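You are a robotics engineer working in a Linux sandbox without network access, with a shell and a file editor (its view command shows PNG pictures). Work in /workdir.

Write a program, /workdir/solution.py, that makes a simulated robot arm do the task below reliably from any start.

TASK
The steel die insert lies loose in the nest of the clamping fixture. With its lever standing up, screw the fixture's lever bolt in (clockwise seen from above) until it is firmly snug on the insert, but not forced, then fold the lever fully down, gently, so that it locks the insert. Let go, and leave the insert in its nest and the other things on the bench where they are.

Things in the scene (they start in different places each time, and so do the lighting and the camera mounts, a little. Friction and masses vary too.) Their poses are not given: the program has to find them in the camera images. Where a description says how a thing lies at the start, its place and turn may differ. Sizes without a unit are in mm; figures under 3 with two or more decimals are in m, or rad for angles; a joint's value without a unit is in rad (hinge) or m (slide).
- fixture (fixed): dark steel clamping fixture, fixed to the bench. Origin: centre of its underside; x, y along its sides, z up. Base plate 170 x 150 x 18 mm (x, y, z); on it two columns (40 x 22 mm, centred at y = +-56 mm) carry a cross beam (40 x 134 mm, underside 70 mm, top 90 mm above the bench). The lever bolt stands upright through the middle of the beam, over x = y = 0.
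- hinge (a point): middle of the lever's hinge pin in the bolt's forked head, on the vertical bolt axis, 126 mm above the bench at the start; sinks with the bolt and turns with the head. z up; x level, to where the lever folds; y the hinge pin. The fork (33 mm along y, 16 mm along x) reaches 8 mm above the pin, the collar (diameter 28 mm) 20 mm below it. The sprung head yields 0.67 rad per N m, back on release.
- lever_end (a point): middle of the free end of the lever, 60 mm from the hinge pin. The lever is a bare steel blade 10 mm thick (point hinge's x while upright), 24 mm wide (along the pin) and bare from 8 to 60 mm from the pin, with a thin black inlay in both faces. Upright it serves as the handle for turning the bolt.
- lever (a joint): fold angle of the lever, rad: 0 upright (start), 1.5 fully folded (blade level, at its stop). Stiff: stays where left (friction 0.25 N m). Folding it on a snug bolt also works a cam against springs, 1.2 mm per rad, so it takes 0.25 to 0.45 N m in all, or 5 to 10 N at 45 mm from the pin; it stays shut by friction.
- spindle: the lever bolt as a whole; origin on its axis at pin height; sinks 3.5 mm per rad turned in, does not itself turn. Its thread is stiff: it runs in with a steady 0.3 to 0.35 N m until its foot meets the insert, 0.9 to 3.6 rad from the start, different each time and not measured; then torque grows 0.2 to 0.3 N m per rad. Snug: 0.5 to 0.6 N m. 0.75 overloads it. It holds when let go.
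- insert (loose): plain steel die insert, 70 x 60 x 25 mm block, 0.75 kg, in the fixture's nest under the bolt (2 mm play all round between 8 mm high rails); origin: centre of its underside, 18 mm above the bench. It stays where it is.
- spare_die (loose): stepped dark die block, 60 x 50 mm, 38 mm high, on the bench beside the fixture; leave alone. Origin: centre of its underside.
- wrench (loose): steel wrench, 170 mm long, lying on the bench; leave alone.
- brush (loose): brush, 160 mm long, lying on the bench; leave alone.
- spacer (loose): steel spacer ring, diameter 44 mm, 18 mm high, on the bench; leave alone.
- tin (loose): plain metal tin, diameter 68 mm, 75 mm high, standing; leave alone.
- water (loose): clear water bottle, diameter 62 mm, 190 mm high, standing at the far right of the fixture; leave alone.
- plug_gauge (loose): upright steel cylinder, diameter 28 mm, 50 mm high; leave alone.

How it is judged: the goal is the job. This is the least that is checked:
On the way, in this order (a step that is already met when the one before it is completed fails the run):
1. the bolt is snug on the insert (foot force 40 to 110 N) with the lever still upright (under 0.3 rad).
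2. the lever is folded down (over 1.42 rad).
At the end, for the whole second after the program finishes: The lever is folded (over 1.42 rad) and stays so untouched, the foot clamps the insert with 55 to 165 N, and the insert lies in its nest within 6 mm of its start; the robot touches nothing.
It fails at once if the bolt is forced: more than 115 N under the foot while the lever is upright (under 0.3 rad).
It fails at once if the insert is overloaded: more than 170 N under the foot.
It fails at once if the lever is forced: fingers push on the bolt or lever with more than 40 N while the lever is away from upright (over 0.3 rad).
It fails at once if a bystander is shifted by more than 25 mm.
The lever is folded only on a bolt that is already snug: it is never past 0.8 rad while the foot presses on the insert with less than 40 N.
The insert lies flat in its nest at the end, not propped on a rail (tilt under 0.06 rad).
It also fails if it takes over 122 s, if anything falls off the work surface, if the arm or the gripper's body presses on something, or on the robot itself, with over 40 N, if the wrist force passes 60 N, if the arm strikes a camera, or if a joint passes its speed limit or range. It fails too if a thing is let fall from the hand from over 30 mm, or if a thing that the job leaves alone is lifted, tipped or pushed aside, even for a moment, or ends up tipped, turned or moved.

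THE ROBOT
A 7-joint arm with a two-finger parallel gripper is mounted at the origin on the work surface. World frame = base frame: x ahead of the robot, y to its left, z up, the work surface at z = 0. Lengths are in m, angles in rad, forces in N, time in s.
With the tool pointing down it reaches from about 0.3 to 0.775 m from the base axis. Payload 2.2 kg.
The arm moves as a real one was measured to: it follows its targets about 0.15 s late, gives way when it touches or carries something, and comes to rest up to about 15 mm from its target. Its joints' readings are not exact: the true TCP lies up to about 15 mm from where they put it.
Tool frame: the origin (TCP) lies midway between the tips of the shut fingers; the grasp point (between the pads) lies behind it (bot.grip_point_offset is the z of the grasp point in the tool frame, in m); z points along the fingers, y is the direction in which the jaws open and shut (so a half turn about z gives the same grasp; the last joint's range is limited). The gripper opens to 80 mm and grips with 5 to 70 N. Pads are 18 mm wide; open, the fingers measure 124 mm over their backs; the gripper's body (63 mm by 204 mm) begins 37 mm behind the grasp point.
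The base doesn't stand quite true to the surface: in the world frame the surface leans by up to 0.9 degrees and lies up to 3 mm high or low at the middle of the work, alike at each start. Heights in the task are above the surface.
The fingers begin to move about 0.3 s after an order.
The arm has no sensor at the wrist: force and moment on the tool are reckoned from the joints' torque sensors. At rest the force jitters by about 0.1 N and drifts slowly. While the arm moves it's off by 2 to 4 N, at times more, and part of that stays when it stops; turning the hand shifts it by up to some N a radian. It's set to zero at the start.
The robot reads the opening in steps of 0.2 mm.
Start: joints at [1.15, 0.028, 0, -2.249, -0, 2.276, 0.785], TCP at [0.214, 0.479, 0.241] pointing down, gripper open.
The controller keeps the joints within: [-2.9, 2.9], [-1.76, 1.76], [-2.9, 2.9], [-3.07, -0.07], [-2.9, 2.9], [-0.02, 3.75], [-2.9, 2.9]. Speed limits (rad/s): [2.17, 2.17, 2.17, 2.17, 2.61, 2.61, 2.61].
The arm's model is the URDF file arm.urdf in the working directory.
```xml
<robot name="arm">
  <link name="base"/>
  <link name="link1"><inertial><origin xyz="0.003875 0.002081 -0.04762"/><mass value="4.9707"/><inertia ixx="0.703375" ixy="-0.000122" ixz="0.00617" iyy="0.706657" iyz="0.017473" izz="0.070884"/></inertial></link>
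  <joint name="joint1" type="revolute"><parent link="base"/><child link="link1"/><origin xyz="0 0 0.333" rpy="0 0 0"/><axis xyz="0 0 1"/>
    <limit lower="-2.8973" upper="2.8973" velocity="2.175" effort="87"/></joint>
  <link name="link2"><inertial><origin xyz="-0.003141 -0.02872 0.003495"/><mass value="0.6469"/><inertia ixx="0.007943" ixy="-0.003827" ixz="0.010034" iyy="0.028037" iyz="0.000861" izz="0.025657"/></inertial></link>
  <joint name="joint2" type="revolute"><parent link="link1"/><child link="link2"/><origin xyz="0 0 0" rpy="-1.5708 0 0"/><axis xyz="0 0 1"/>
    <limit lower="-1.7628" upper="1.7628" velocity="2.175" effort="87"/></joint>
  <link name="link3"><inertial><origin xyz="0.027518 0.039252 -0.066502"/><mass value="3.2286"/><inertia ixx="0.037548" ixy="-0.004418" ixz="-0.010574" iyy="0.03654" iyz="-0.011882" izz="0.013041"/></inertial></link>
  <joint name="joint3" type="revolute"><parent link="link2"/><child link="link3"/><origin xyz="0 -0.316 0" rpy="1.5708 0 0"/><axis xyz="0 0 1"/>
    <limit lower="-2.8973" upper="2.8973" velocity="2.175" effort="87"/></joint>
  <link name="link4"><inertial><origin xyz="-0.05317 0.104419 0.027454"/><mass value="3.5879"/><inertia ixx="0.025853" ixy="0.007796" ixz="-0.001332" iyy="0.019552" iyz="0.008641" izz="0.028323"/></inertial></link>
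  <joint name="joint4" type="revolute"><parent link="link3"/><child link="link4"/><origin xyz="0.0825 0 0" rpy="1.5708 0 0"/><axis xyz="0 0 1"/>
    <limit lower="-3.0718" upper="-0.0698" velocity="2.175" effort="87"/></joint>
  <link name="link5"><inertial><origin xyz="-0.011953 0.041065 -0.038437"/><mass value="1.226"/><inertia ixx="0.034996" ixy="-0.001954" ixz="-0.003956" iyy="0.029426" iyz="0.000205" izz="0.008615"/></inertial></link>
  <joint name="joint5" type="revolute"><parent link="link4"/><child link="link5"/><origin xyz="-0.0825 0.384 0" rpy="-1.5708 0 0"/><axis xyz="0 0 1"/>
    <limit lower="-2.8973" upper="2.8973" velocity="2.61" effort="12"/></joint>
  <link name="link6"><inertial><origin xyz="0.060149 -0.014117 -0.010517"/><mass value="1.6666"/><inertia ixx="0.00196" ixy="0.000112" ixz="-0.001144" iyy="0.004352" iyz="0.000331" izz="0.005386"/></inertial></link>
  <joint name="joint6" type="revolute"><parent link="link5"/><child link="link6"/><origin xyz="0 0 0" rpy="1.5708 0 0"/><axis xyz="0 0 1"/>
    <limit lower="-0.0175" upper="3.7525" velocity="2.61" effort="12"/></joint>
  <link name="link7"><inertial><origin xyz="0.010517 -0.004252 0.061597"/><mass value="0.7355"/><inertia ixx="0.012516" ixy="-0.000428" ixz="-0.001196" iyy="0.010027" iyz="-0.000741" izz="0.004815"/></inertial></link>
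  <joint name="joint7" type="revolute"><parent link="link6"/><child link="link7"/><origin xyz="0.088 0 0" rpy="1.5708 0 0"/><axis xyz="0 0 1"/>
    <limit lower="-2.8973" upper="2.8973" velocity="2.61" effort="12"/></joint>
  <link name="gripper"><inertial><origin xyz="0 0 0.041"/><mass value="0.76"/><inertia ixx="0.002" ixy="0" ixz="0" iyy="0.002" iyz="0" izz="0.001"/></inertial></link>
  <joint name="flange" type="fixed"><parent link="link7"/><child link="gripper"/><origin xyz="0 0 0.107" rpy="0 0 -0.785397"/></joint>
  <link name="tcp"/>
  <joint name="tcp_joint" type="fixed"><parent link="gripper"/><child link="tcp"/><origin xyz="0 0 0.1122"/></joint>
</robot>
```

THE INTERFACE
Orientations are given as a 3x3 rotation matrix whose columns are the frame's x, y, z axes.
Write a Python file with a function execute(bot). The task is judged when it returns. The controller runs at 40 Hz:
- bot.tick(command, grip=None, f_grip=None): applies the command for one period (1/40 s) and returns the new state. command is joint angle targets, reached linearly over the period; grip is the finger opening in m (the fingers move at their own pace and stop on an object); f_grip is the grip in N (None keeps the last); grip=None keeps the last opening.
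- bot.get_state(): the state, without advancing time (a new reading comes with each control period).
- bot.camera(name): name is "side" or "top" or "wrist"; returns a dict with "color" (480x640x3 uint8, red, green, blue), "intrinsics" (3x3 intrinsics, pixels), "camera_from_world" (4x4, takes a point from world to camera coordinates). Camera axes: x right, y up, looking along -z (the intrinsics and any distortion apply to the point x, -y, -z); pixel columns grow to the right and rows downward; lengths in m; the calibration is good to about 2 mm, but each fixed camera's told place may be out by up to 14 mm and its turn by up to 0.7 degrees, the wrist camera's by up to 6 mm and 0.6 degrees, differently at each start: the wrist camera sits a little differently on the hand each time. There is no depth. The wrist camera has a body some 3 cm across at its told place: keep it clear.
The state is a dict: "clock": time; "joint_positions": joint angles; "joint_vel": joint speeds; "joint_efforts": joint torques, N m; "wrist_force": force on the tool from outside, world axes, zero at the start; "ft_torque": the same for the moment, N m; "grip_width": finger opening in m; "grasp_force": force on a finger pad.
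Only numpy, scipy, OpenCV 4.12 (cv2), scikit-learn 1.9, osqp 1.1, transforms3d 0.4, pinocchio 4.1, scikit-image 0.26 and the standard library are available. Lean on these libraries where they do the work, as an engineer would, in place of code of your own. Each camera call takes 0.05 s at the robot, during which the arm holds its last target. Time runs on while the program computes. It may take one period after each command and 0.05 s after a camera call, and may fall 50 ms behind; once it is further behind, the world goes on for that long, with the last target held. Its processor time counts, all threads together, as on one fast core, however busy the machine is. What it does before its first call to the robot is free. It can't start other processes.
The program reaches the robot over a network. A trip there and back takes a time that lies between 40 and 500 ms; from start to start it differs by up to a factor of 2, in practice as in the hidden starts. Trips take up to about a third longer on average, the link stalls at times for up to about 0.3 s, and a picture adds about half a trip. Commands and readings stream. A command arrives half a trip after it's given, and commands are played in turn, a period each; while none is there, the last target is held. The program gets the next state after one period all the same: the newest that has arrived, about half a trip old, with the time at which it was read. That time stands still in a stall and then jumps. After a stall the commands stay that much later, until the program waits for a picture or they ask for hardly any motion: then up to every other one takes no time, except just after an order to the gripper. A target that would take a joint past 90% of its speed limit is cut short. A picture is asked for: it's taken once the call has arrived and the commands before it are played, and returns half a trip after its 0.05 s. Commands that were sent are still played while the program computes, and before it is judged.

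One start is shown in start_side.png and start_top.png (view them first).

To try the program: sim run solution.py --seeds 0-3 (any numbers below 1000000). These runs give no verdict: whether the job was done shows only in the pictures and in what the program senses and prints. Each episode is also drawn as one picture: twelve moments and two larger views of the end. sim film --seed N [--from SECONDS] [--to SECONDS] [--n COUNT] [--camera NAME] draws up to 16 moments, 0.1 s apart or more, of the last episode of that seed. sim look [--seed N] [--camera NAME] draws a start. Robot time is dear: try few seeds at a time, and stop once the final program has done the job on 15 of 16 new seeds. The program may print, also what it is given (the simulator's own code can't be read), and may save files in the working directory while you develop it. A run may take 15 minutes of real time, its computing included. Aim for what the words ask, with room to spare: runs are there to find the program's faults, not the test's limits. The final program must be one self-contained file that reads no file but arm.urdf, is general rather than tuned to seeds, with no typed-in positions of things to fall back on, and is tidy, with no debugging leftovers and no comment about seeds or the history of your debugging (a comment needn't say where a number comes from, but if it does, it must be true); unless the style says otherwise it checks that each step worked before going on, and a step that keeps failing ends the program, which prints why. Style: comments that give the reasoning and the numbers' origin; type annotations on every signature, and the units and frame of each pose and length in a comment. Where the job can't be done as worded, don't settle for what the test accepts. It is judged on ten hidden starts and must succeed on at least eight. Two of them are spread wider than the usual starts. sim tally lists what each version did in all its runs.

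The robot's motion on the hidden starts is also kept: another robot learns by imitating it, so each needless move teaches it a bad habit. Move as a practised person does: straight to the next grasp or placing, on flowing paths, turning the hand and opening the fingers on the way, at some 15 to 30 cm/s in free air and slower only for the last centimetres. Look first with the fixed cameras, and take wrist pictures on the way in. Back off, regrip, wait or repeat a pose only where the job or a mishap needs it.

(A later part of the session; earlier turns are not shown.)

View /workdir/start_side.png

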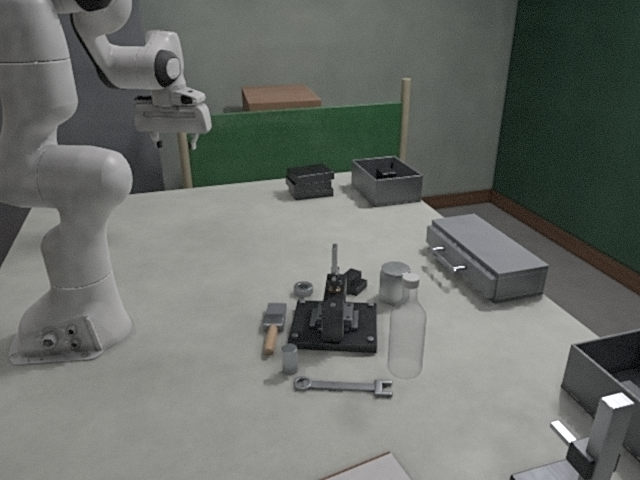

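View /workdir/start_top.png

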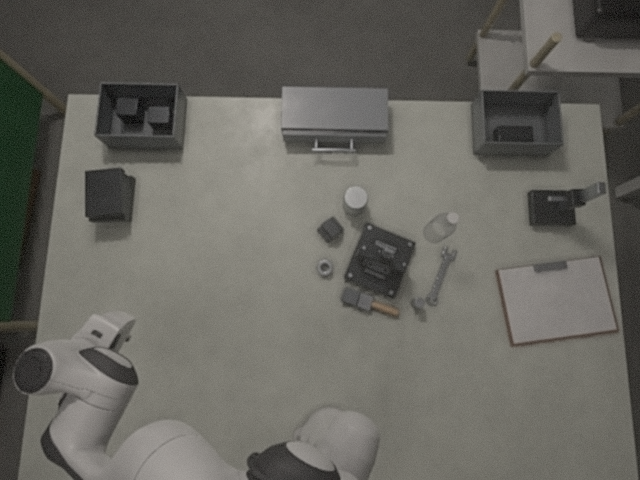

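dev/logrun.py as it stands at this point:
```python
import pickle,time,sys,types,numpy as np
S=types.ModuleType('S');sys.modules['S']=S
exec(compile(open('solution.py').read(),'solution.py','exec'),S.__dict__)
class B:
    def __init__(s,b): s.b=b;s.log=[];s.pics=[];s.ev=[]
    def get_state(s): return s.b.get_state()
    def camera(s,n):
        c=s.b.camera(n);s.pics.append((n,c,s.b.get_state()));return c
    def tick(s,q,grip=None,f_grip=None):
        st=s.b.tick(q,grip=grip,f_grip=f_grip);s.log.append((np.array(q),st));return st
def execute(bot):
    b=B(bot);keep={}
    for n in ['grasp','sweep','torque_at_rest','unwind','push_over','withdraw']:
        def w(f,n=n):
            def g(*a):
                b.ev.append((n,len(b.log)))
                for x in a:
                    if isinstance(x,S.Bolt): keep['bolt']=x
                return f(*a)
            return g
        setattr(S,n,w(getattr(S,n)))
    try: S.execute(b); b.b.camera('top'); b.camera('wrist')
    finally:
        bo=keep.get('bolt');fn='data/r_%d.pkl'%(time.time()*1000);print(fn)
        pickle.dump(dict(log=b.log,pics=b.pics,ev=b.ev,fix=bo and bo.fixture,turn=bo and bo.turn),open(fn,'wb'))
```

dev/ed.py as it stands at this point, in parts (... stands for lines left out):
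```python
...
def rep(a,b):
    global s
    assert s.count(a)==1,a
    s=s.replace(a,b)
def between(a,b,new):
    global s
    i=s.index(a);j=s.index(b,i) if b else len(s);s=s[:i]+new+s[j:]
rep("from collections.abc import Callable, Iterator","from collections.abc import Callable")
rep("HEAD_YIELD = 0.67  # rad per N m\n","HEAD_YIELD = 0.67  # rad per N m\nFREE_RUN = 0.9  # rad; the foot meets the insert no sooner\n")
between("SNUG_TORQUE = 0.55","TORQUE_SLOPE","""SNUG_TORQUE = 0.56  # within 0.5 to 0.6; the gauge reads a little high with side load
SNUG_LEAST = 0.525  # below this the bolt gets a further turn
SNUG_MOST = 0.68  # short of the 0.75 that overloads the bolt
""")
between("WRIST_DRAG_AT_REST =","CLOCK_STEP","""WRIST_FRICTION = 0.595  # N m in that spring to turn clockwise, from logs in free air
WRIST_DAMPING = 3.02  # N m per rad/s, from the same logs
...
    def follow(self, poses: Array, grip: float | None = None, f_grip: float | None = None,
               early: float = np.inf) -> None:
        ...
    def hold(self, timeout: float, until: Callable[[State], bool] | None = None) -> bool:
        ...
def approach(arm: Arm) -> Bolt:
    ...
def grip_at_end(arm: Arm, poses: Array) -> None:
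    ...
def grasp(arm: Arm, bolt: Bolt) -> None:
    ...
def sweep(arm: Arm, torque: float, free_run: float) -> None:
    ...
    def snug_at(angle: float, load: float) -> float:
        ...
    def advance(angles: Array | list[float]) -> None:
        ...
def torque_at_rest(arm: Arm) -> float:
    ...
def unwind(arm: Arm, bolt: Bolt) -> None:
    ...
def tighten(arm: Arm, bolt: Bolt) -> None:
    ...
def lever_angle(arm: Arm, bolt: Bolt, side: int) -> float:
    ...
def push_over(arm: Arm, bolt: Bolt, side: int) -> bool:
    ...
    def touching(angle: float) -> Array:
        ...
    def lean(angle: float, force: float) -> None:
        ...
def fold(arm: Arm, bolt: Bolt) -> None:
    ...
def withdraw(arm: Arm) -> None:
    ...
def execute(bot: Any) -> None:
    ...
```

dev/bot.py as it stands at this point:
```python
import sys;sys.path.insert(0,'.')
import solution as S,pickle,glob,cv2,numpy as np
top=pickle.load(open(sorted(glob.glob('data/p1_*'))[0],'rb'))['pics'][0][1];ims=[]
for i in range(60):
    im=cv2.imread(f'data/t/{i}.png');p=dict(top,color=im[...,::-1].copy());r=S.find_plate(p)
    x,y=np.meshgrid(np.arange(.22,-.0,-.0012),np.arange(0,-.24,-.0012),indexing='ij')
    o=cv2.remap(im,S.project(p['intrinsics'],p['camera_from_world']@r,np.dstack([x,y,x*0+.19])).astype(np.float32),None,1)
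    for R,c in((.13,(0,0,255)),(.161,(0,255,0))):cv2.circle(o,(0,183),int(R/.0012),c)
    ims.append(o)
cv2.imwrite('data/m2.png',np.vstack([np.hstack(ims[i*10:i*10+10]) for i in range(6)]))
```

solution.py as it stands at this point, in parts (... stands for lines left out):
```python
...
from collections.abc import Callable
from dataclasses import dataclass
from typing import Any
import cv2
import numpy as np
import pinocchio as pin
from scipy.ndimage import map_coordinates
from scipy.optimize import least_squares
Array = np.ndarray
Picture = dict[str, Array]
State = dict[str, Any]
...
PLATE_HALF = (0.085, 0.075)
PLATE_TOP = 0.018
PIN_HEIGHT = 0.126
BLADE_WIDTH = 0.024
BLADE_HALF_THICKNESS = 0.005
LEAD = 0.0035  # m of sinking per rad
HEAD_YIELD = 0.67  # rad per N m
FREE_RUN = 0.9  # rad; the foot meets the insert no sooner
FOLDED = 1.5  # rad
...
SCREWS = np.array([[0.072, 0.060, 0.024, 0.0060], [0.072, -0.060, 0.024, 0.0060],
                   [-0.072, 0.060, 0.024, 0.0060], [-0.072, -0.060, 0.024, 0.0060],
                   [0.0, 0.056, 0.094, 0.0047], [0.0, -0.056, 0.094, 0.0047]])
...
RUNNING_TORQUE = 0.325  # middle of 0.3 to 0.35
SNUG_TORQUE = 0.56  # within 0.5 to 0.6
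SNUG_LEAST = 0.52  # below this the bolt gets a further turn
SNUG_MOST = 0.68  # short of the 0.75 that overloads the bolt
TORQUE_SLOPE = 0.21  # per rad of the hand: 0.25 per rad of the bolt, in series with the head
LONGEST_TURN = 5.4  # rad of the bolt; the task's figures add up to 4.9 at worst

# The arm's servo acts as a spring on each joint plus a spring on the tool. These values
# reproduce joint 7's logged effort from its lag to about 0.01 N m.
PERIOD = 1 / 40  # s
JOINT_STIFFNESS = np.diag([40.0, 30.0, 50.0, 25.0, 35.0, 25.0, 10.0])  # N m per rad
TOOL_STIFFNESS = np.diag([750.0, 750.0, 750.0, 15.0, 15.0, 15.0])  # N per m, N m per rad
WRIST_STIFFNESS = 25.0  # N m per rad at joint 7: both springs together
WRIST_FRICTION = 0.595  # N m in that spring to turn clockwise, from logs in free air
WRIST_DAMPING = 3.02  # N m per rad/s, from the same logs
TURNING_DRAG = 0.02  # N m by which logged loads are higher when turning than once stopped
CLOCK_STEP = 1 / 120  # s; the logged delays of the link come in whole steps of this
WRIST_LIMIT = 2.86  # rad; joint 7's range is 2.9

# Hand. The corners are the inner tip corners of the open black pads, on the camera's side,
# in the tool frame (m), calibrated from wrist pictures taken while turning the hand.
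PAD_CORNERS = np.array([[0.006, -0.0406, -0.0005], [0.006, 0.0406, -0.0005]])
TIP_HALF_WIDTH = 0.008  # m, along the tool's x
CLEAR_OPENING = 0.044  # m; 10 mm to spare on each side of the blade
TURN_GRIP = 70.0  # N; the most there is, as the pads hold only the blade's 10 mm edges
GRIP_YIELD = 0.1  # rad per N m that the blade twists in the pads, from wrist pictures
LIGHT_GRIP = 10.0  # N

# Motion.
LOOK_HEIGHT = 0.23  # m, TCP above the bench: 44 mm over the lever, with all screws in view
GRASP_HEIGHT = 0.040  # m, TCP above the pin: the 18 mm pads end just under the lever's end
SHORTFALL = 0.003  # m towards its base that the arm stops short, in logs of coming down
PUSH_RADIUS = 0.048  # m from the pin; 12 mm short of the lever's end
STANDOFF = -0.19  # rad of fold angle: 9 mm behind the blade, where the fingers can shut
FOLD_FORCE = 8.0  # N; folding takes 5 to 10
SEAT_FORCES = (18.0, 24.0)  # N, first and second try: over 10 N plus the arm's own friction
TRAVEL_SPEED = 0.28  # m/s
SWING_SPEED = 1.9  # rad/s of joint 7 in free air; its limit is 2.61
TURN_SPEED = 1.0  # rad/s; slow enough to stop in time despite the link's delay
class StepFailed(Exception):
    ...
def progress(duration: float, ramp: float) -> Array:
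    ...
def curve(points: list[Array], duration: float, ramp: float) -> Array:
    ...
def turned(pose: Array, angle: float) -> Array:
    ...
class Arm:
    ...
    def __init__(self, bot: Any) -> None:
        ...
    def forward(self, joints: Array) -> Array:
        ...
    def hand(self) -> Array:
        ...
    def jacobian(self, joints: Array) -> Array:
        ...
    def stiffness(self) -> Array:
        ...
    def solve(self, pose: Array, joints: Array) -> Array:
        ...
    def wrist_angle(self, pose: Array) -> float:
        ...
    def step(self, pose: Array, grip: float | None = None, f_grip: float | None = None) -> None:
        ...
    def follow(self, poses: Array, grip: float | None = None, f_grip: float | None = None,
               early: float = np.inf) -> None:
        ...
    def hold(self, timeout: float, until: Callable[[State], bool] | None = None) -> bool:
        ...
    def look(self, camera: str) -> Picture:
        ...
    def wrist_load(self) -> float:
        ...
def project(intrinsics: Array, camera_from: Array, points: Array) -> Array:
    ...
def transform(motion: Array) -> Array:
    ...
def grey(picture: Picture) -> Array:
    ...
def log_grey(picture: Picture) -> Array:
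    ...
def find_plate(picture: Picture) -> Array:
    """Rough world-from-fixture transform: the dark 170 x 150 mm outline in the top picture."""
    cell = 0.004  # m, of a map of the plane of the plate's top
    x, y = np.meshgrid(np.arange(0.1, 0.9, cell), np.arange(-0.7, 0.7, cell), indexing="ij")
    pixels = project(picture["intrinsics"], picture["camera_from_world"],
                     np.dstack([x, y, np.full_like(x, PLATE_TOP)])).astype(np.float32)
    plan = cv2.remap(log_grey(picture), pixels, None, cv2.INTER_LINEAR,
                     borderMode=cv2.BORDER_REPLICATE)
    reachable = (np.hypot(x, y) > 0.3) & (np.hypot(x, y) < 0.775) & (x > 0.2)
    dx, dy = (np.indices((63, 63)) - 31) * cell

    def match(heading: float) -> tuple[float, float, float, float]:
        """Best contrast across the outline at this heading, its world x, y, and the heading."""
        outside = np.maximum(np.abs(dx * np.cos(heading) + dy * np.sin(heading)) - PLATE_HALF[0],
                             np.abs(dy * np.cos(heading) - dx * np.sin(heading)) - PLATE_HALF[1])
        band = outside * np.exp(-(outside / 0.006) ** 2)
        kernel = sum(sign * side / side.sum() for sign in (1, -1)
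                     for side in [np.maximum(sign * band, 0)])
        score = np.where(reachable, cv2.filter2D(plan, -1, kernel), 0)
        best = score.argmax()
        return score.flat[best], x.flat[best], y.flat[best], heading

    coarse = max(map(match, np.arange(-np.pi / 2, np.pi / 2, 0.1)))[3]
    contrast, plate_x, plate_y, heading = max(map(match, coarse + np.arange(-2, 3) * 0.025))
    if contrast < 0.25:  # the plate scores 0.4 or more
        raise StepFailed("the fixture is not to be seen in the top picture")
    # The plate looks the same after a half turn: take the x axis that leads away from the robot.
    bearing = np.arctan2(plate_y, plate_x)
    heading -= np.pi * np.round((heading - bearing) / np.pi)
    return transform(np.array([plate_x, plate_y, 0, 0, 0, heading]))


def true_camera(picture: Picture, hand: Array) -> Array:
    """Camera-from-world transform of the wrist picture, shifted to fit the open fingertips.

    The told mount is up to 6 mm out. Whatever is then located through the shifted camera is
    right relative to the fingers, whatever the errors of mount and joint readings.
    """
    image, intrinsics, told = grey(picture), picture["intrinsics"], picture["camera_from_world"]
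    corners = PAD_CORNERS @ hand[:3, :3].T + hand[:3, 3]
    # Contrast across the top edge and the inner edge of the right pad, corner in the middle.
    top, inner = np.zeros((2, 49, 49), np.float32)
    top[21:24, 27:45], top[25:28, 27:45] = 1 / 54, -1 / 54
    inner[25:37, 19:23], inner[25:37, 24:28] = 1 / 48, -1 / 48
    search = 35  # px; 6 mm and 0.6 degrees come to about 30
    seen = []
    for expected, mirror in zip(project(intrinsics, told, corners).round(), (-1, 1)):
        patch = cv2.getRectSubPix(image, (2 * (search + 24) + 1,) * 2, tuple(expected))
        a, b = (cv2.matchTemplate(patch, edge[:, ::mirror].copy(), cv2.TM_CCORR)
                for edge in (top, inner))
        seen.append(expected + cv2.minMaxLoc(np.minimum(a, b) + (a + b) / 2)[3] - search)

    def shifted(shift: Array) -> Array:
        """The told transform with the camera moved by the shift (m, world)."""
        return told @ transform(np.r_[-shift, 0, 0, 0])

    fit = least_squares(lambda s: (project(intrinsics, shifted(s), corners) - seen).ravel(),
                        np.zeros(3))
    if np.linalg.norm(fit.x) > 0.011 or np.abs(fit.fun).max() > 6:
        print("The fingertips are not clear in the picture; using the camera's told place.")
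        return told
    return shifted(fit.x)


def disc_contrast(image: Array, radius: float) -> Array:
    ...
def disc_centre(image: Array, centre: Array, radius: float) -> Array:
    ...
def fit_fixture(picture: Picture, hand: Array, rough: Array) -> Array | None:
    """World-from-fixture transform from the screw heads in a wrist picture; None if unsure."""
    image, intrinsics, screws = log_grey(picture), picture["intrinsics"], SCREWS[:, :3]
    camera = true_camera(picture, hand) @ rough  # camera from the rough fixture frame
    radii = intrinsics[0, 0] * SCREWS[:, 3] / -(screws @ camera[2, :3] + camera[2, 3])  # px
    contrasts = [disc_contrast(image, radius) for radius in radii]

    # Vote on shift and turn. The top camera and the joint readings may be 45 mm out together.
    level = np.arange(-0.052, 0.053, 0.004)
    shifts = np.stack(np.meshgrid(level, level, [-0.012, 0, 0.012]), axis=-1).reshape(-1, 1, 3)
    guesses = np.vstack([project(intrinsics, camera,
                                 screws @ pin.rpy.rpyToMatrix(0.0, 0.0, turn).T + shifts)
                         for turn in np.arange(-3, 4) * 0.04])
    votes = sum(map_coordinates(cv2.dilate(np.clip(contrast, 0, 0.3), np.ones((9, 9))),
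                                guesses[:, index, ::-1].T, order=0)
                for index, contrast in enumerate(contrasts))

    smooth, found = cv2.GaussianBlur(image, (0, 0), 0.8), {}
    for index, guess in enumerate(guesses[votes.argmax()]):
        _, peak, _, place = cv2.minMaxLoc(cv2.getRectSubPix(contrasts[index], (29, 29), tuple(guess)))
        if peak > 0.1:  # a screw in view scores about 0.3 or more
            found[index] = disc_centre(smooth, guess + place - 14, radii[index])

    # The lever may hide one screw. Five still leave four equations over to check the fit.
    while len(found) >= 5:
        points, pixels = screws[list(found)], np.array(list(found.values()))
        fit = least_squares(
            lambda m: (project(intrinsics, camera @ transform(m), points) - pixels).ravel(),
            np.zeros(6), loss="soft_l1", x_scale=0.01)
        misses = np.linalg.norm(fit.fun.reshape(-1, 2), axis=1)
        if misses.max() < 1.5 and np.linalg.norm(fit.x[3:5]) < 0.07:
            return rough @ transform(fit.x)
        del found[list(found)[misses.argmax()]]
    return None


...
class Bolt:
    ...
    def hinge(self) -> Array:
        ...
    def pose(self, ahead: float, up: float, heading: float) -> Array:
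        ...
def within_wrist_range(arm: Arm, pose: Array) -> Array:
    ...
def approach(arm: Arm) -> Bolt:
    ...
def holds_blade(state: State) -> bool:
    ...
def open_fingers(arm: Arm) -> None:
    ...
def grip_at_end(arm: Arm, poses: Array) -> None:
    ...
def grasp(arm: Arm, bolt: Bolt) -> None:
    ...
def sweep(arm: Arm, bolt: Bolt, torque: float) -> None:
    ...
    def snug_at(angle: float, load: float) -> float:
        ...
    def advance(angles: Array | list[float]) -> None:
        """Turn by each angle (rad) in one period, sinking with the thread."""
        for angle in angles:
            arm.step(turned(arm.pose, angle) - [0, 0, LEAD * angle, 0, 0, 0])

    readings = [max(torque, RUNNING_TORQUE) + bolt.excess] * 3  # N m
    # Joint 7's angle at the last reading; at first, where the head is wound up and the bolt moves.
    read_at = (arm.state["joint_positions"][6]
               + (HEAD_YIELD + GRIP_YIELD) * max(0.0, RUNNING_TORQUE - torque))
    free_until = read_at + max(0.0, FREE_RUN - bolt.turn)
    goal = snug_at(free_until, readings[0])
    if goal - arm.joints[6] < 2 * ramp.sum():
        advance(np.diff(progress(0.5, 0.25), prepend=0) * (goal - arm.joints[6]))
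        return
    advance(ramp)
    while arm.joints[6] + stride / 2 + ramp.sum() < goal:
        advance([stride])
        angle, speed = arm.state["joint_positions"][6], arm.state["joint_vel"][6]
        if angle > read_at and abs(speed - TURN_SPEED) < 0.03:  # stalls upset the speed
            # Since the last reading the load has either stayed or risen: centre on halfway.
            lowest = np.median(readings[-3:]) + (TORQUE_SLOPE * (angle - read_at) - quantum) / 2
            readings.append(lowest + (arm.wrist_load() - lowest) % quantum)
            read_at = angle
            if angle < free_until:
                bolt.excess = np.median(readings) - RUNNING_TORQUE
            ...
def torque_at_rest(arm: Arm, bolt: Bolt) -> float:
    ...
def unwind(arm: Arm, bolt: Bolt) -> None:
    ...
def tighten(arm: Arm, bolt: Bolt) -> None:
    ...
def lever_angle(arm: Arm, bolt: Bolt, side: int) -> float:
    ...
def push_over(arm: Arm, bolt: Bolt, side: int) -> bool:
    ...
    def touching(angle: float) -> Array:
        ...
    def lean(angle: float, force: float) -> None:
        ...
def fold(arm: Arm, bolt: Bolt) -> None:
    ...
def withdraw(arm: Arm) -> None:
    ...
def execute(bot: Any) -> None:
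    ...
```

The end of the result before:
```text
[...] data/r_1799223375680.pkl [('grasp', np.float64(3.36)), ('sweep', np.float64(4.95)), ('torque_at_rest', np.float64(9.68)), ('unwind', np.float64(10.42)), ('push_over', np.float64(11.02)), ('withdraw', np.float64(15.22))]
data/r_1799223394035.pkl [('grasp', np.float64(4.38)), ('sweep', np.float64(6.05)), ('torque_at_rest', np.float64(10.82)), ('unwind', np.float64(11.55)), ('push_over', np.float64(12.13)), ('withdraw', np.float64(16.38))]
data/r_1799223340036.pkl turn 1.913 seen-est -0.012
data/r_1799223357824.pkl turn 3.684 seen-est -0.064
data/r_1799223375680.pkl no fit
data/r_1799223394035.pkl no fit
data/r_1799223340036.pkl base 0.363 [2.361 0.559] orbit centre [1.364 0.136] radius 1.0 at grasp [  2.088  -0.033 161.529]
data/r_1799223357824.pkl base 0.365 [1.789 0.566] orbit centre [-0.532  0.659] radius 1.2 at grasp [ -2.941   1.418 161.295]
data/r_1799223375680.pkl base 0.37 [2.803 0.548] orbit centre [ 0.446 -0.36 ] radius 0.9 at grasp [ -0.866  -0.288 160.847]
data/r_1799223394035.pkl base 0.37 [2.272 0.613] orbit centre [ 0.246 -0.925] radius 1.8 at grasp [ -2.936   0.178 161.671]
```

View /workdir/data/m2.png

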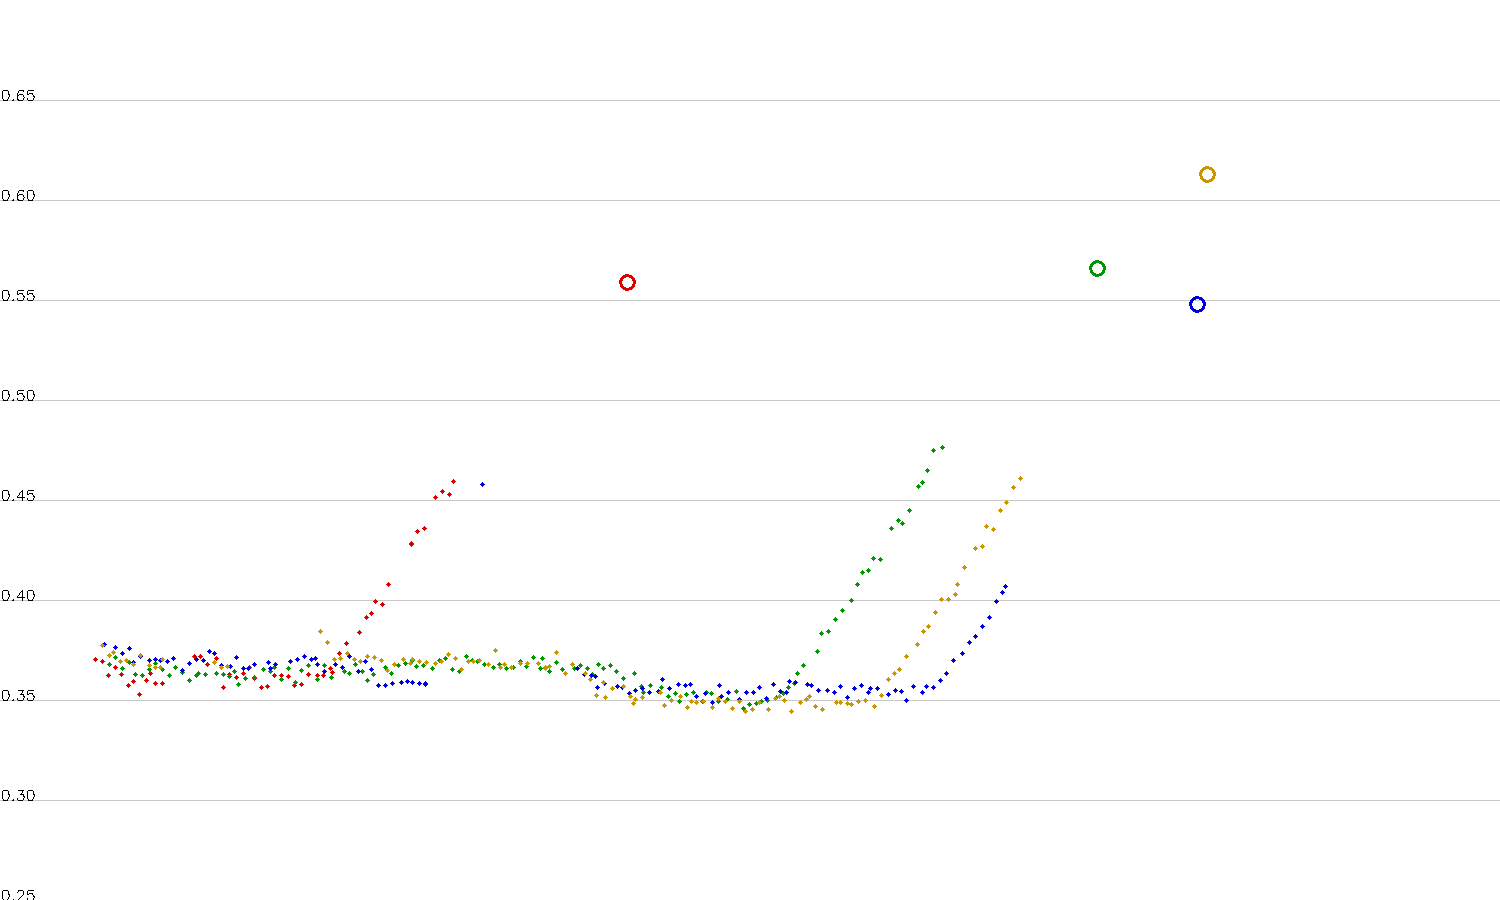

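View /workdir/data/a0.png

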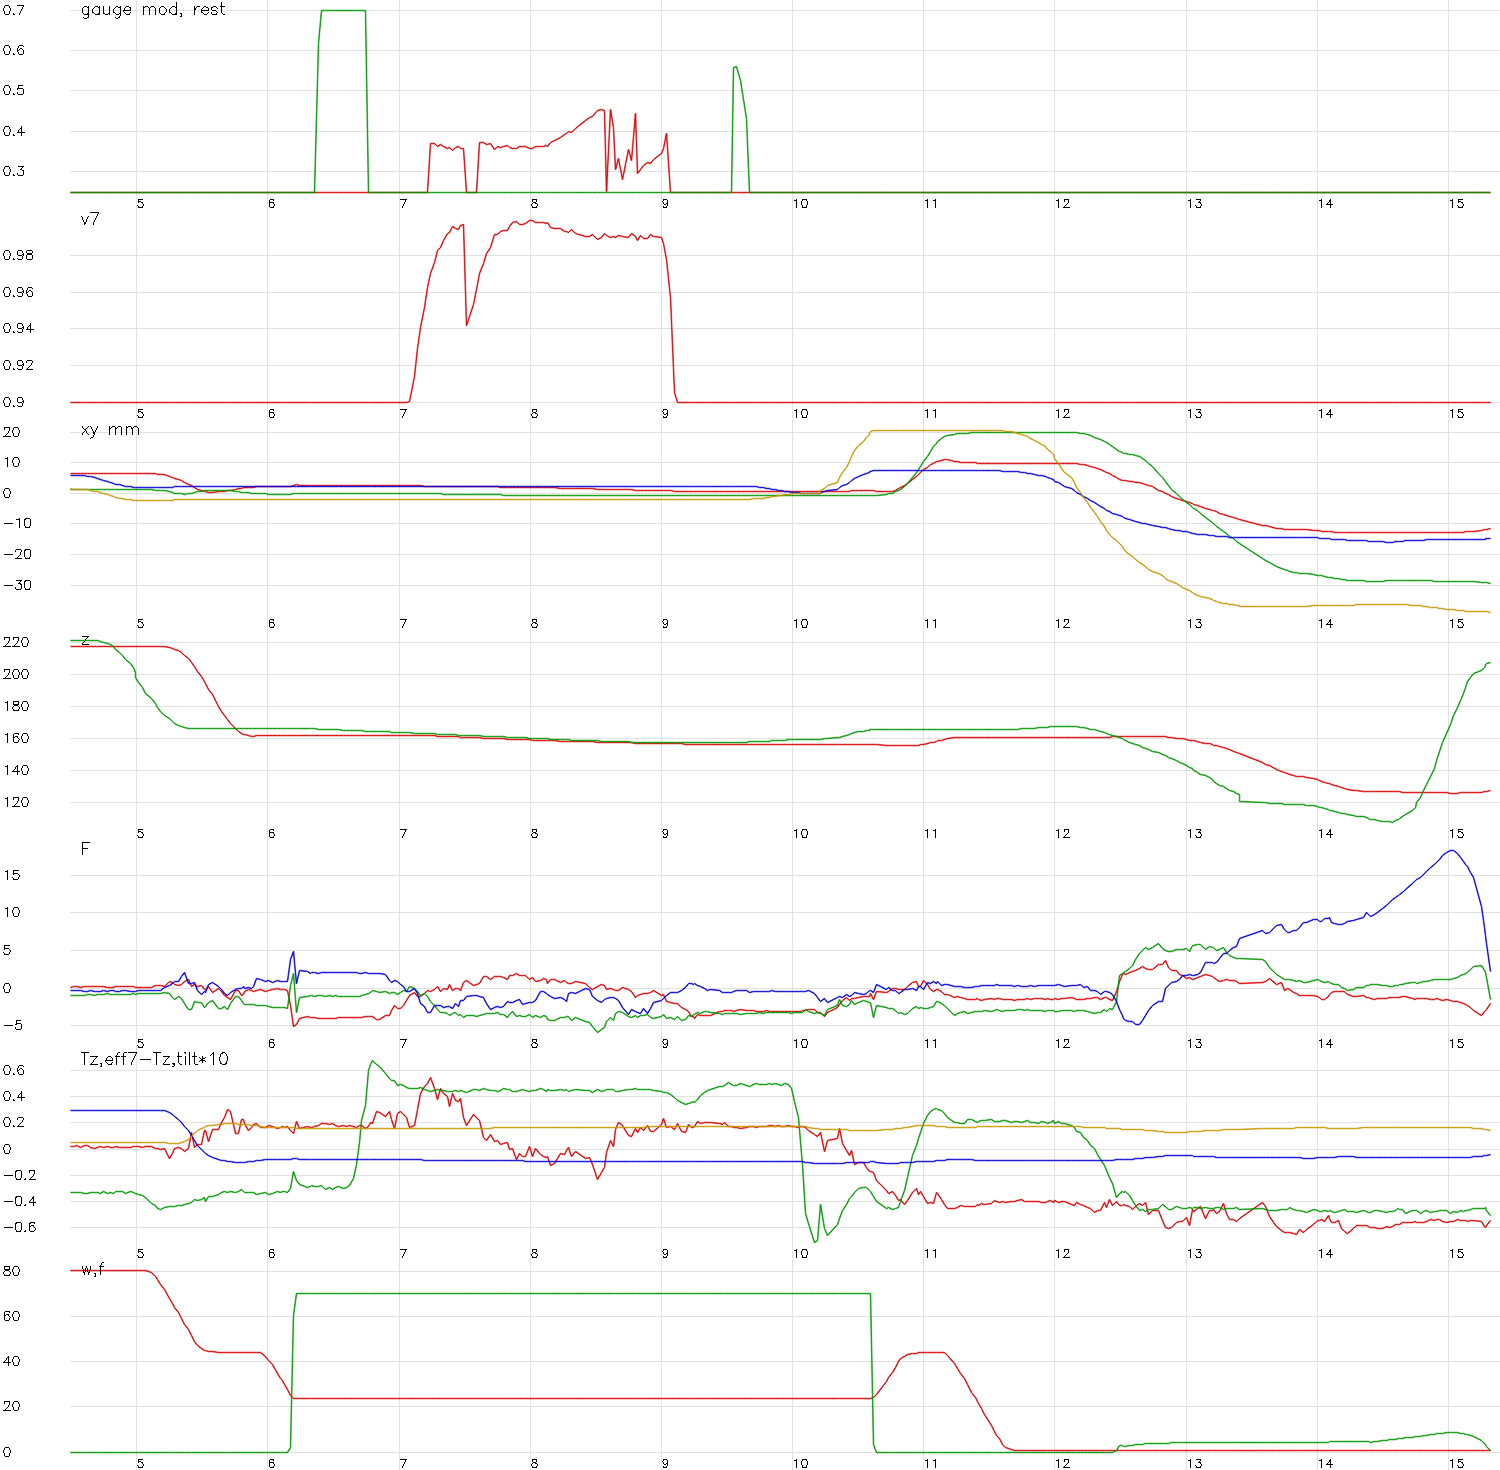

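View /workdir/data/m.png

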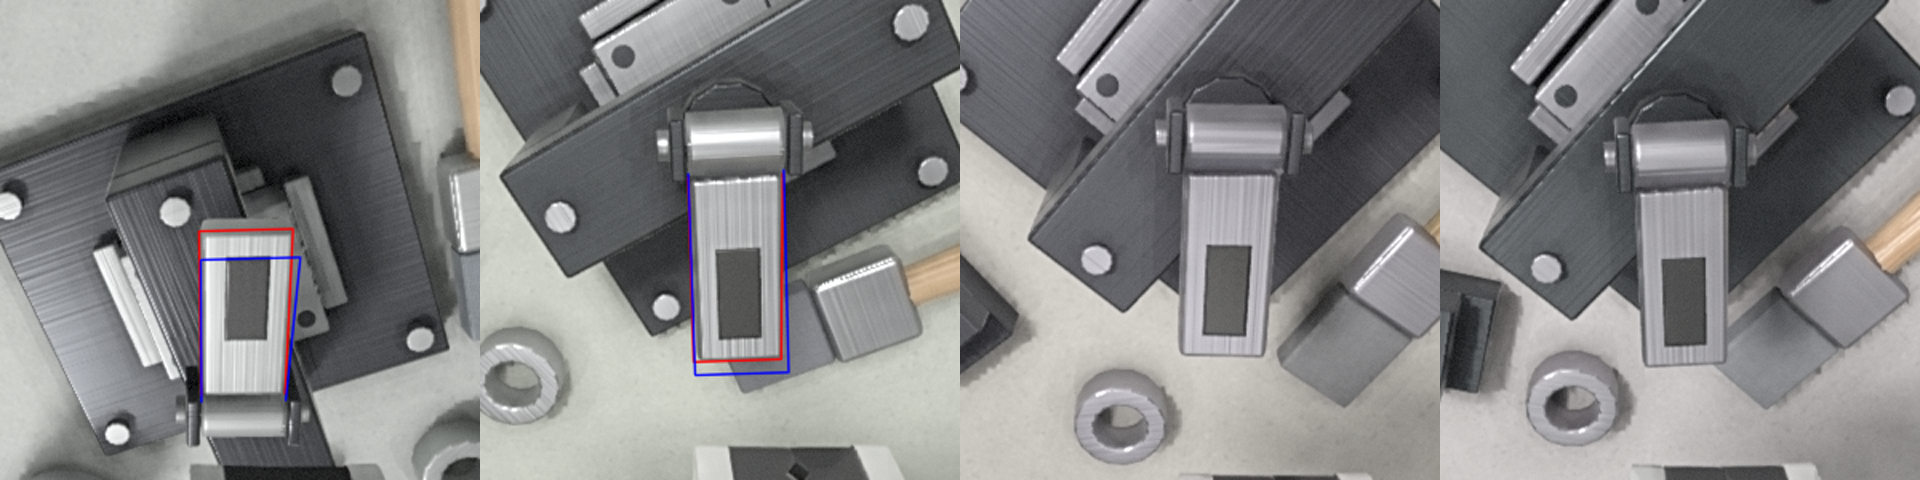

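```bash
cd /workdir; cat > dev/ed3.py <<'E'
exec(open('dev/ed.py').read().split('rep("from coll')[0])
rep("GRIP_YIELD = 0.1 ","GRIP_YIELD = 0.14 ")
rep("""            readings.append(lowest""","""            lowest = max(lowest, RUNNING_TORQUE + bolt.excess - quantum / 3)  # never under running
            readings.append(lowest""")
rep("bolt.excess = np.median(readings) - RUNNING_TORQUE","bolt.excess = float(np.clip(np.median(readings) - RUNNING_TORQUE, 0.0, 0.1))")
rep("""These values
# reproduce joint 7's logged effort from its lag to about 0.01 N m.""","""Of these values,
# those that act on joint 7 were checked against its logged efforts; the rest only size the push.""")
open('solution.py','w').write(s)
E
python dev/ed3.py
cat dev/logrun.py > dev/faults.py; cat >> dev/faults.py <<'E'
_f=S.find_plate;S.find_plate=lambda p:_f(p)@S.transform(np.array([0,0,0,0,0,np.pi]))
_g=S.fit_fixture;_n=[0]
def _h(*a):
    r=_g(*a);_n[0]+=1;print('fit',None if r is None else r[:3,3].round(4));return r if _n[0]>2 else None
S.fit_fixture=_h
E
sim run dev/logrun.py --seeds 35; sim run dev/faults.py --seeds 8;  python dev/a3.py 2; python dev/a4.py 2; python dev/a6.py 2
cat > dev/sc.py <<'E'
import sys,types,pickle,glob,cv2,numpy as np
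src=open('solution.py').read().replace("    if contrast < 0.25","    LOG.append(contrast)\n    if contrast < 0.25").replace("        if peak > 0.1","        LOG.append(peak)\n        if peak > 0.1").replace("    if np.linalg.norm(fit.x) > 0.011","    LOG.extend([np.linalg.norm(fit.x)*1e3,np.abs(fit.fun).max()])\n    if np.linalg.norm(fit.x) > 0.011").replace("        if misses.max() < 1.5","        LOG.append(misses.max())\n        if misses.max() < 1.5")
S=types.ModuleType('S');sys.modules['S']=S;S.LOG=[];exec(src,S.__dict__)
np.set_printoptions(precision=2,suppress=True,linewidth=200)
top=pickle.load(open(sorted(glob.glob('data/p1_*'))[0],'rb'))['pics'][0][1]
for i in range(60): S.find_plate(dict(top,color=cv2.imread(f'data/t/{i}.png')[...,::-1].copy()))
print(np.sort(S.LOG))
class Fake:
    def get_state(s): return {'joint_positions':np.array([1.15,0.028,0,-2.249,0,2.276,.785])}
arm=S.Arm(Fake())
for f in sorted(glob.glob('data/r_*')):
    d=pickle.load(open(f,'rb'));S.LOG.clear();r=S.find_plate(d['pics'][0][1]);_,c,s=d['pics'][1];S.fit_fixture(c,arm.forward(s['joint_positions']),r);print(np.array(S.LOG))
    # same picture with the plate painted over: what does the best impostor score?
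    p=d['pics'][0][1];im=p['color'].copy();u=S.project(p['intrinsics'],p['camera_from_world'],r[:3,3]).astype(int);m=np.zeros((480,640),np.uint8);cv2.circle(m,tuple(u),50,1,-1);S.LOG.clear()
    try:S.find_plate(dict(p,color=cv2.inpaint(im,m,3,1)))
    except S.StepFailed:pass
    print('   impostor',round(float(S.LOG[0]),2))
E
python dev/sc.py
```

View /workdir/data/a0.png

View /workdir/data/a1.png

```text
seed 35: ran (17.78 s, 0.2 s of it while the program computed)
  peaks (forces smoothed over 0.04 s; joint_speed as a share of its limit): {'wrist_N': 17.08, 'joint_speed': 0.49}
  printed:
    Bolt turned in 2.31 rad, torque 0.546 N m.
    Lever folded to 1.52 rad.
    data/r_1799223443501.pkl
seed 35 drawn, picture: /workdir/pics/film_14_35.png
1 run
seed 8: ran (26.27 s, 0.2 s of it while the program computed)
  peaks (forces smoothed over 0.04 s; joint_speed as a share of its limit): {'wrist_N': 34.67, 'joint_speed': 0.73}
  printed:
    fit [0.4163 0.2444 0.0076]
    fit [0.4142 0.2432 0.0061]
    fit [0.4183 0.244  0.0056]
    Bolt turned in 3.15 rad, torque 0.497 N m.
    Bolt turned in 3.39 rad, torque 0.570 N m.
    The lever does not fold that way; going to its other face.
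    Lever folded to 1.47 rad.
    data/r_1799223467316.pkl
seed 8 drawn, picture: /workdir/pics/film_15_8.png
1 run
data/r_1799223443501.pkl [('grasp', np.float64(3.98)), ('sweep', np.float64(5.71)), ('torque_at_rest', np.float64(8.77)), ('unwind', np.float64(9.43)), ('push_over', np.float64(10.05)), ('withdraw', np.float64(14.38))]
data/r_1799223467316.pkl [('grasp', np.float64(6.42)), ('sweep', np.float64(8.17)), ('torque_at_rest', np.float64(12.02)), ('sweep', np.float64(12.87)), ('torque_at_rest', np.float64(13.4)), ('unwind', np.float64(14.12)), ('push_over', np.float64(14.69)), ('push_over', np.float64(18.73)), ('withdraw', np.float64(23.07))]
data/r_1799223443501.pkl turn 2.312 seen-est 0.008
data/r_1799223467316.pkl turn 3.391 seen-est 0.088
data/r_1799223443501.pkl base 0.375 [2.796 0.576] orbit centre [ 0.163 -0.935] radius 1.4 at grasp [  1.321   0.326 162.053]
data/r_1799223467316.pkl base 0.376 [1.01  0.529 1.307 0.602] orbit centre [ 0.339 -1.706] radius 1.0 at grasp [  0.447  -1.29  158.109]
[0.33 0.34 0.38 0.4  0.4  0.44 0.44 0.45 0.46 0.46 0.46 0.46 0.48 0.49 0.49 0.5  0.5  0.5  0.51 0.51 0.52 0.52 0.53 0.55 0.56 0.56 0.56 0.56 0.57 0.57 0.57 0.57 0.58 0.58 0.58 0.59 0.59 0.59 0.59
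 0.6  0.6  0.6  0.6  0.61 0.61 0.61 0.62 0.62 0.63 0.63 0.64 0.65 0.66 0.66 0.67 0.67 0.68 0.68 0.77 0.79]
[0.6  4.68 0.31 0.43 0.47 0.62 0.62 0.65 0.6  0.16]
   impostor 0.35
[0.7  6.23 1.85 0.6  0.42 0.53 0.78 0.57 0.61 0.16]
   impostor 0.29
[0.62 1.07 1.7  0.2  0.28 0.63 0.7  0.32 0.68 0.76]
   impostor 0.25
[0.6  4.78 0.53 0.3  0.32 0.38 0.44 0.43 0.55 0.14]
   impostor 0.34
[0.66 4.62 0.18 0.88 0.89 0.54 0.38 0.44 0.88 0.1 ]
   impostor 0.27
[0.35 4.45 1.22 0.14 0.2  0.64 0.58 0.53 0.39 0.28]
   impostor 0.23
[0.47 4.63 1.69 0.29 0.26 0.66 0.61 0.52 0.34 0.26]
   impostor 0.24
[0.34 5.26 0.4  0.11 0.14 0.72 0.76 0.51 0.29 0.16]
   impostor 0.18
[0.44 8.16 0.7  0.69 0.63 0.22 0.4  0.32 0.64 0.21]
   impostor 0.19
[0.8  2.87 3.77 0.51 0.54 0.85 0.75 0.69 0.67 0.17]
   impostor 0.31
```

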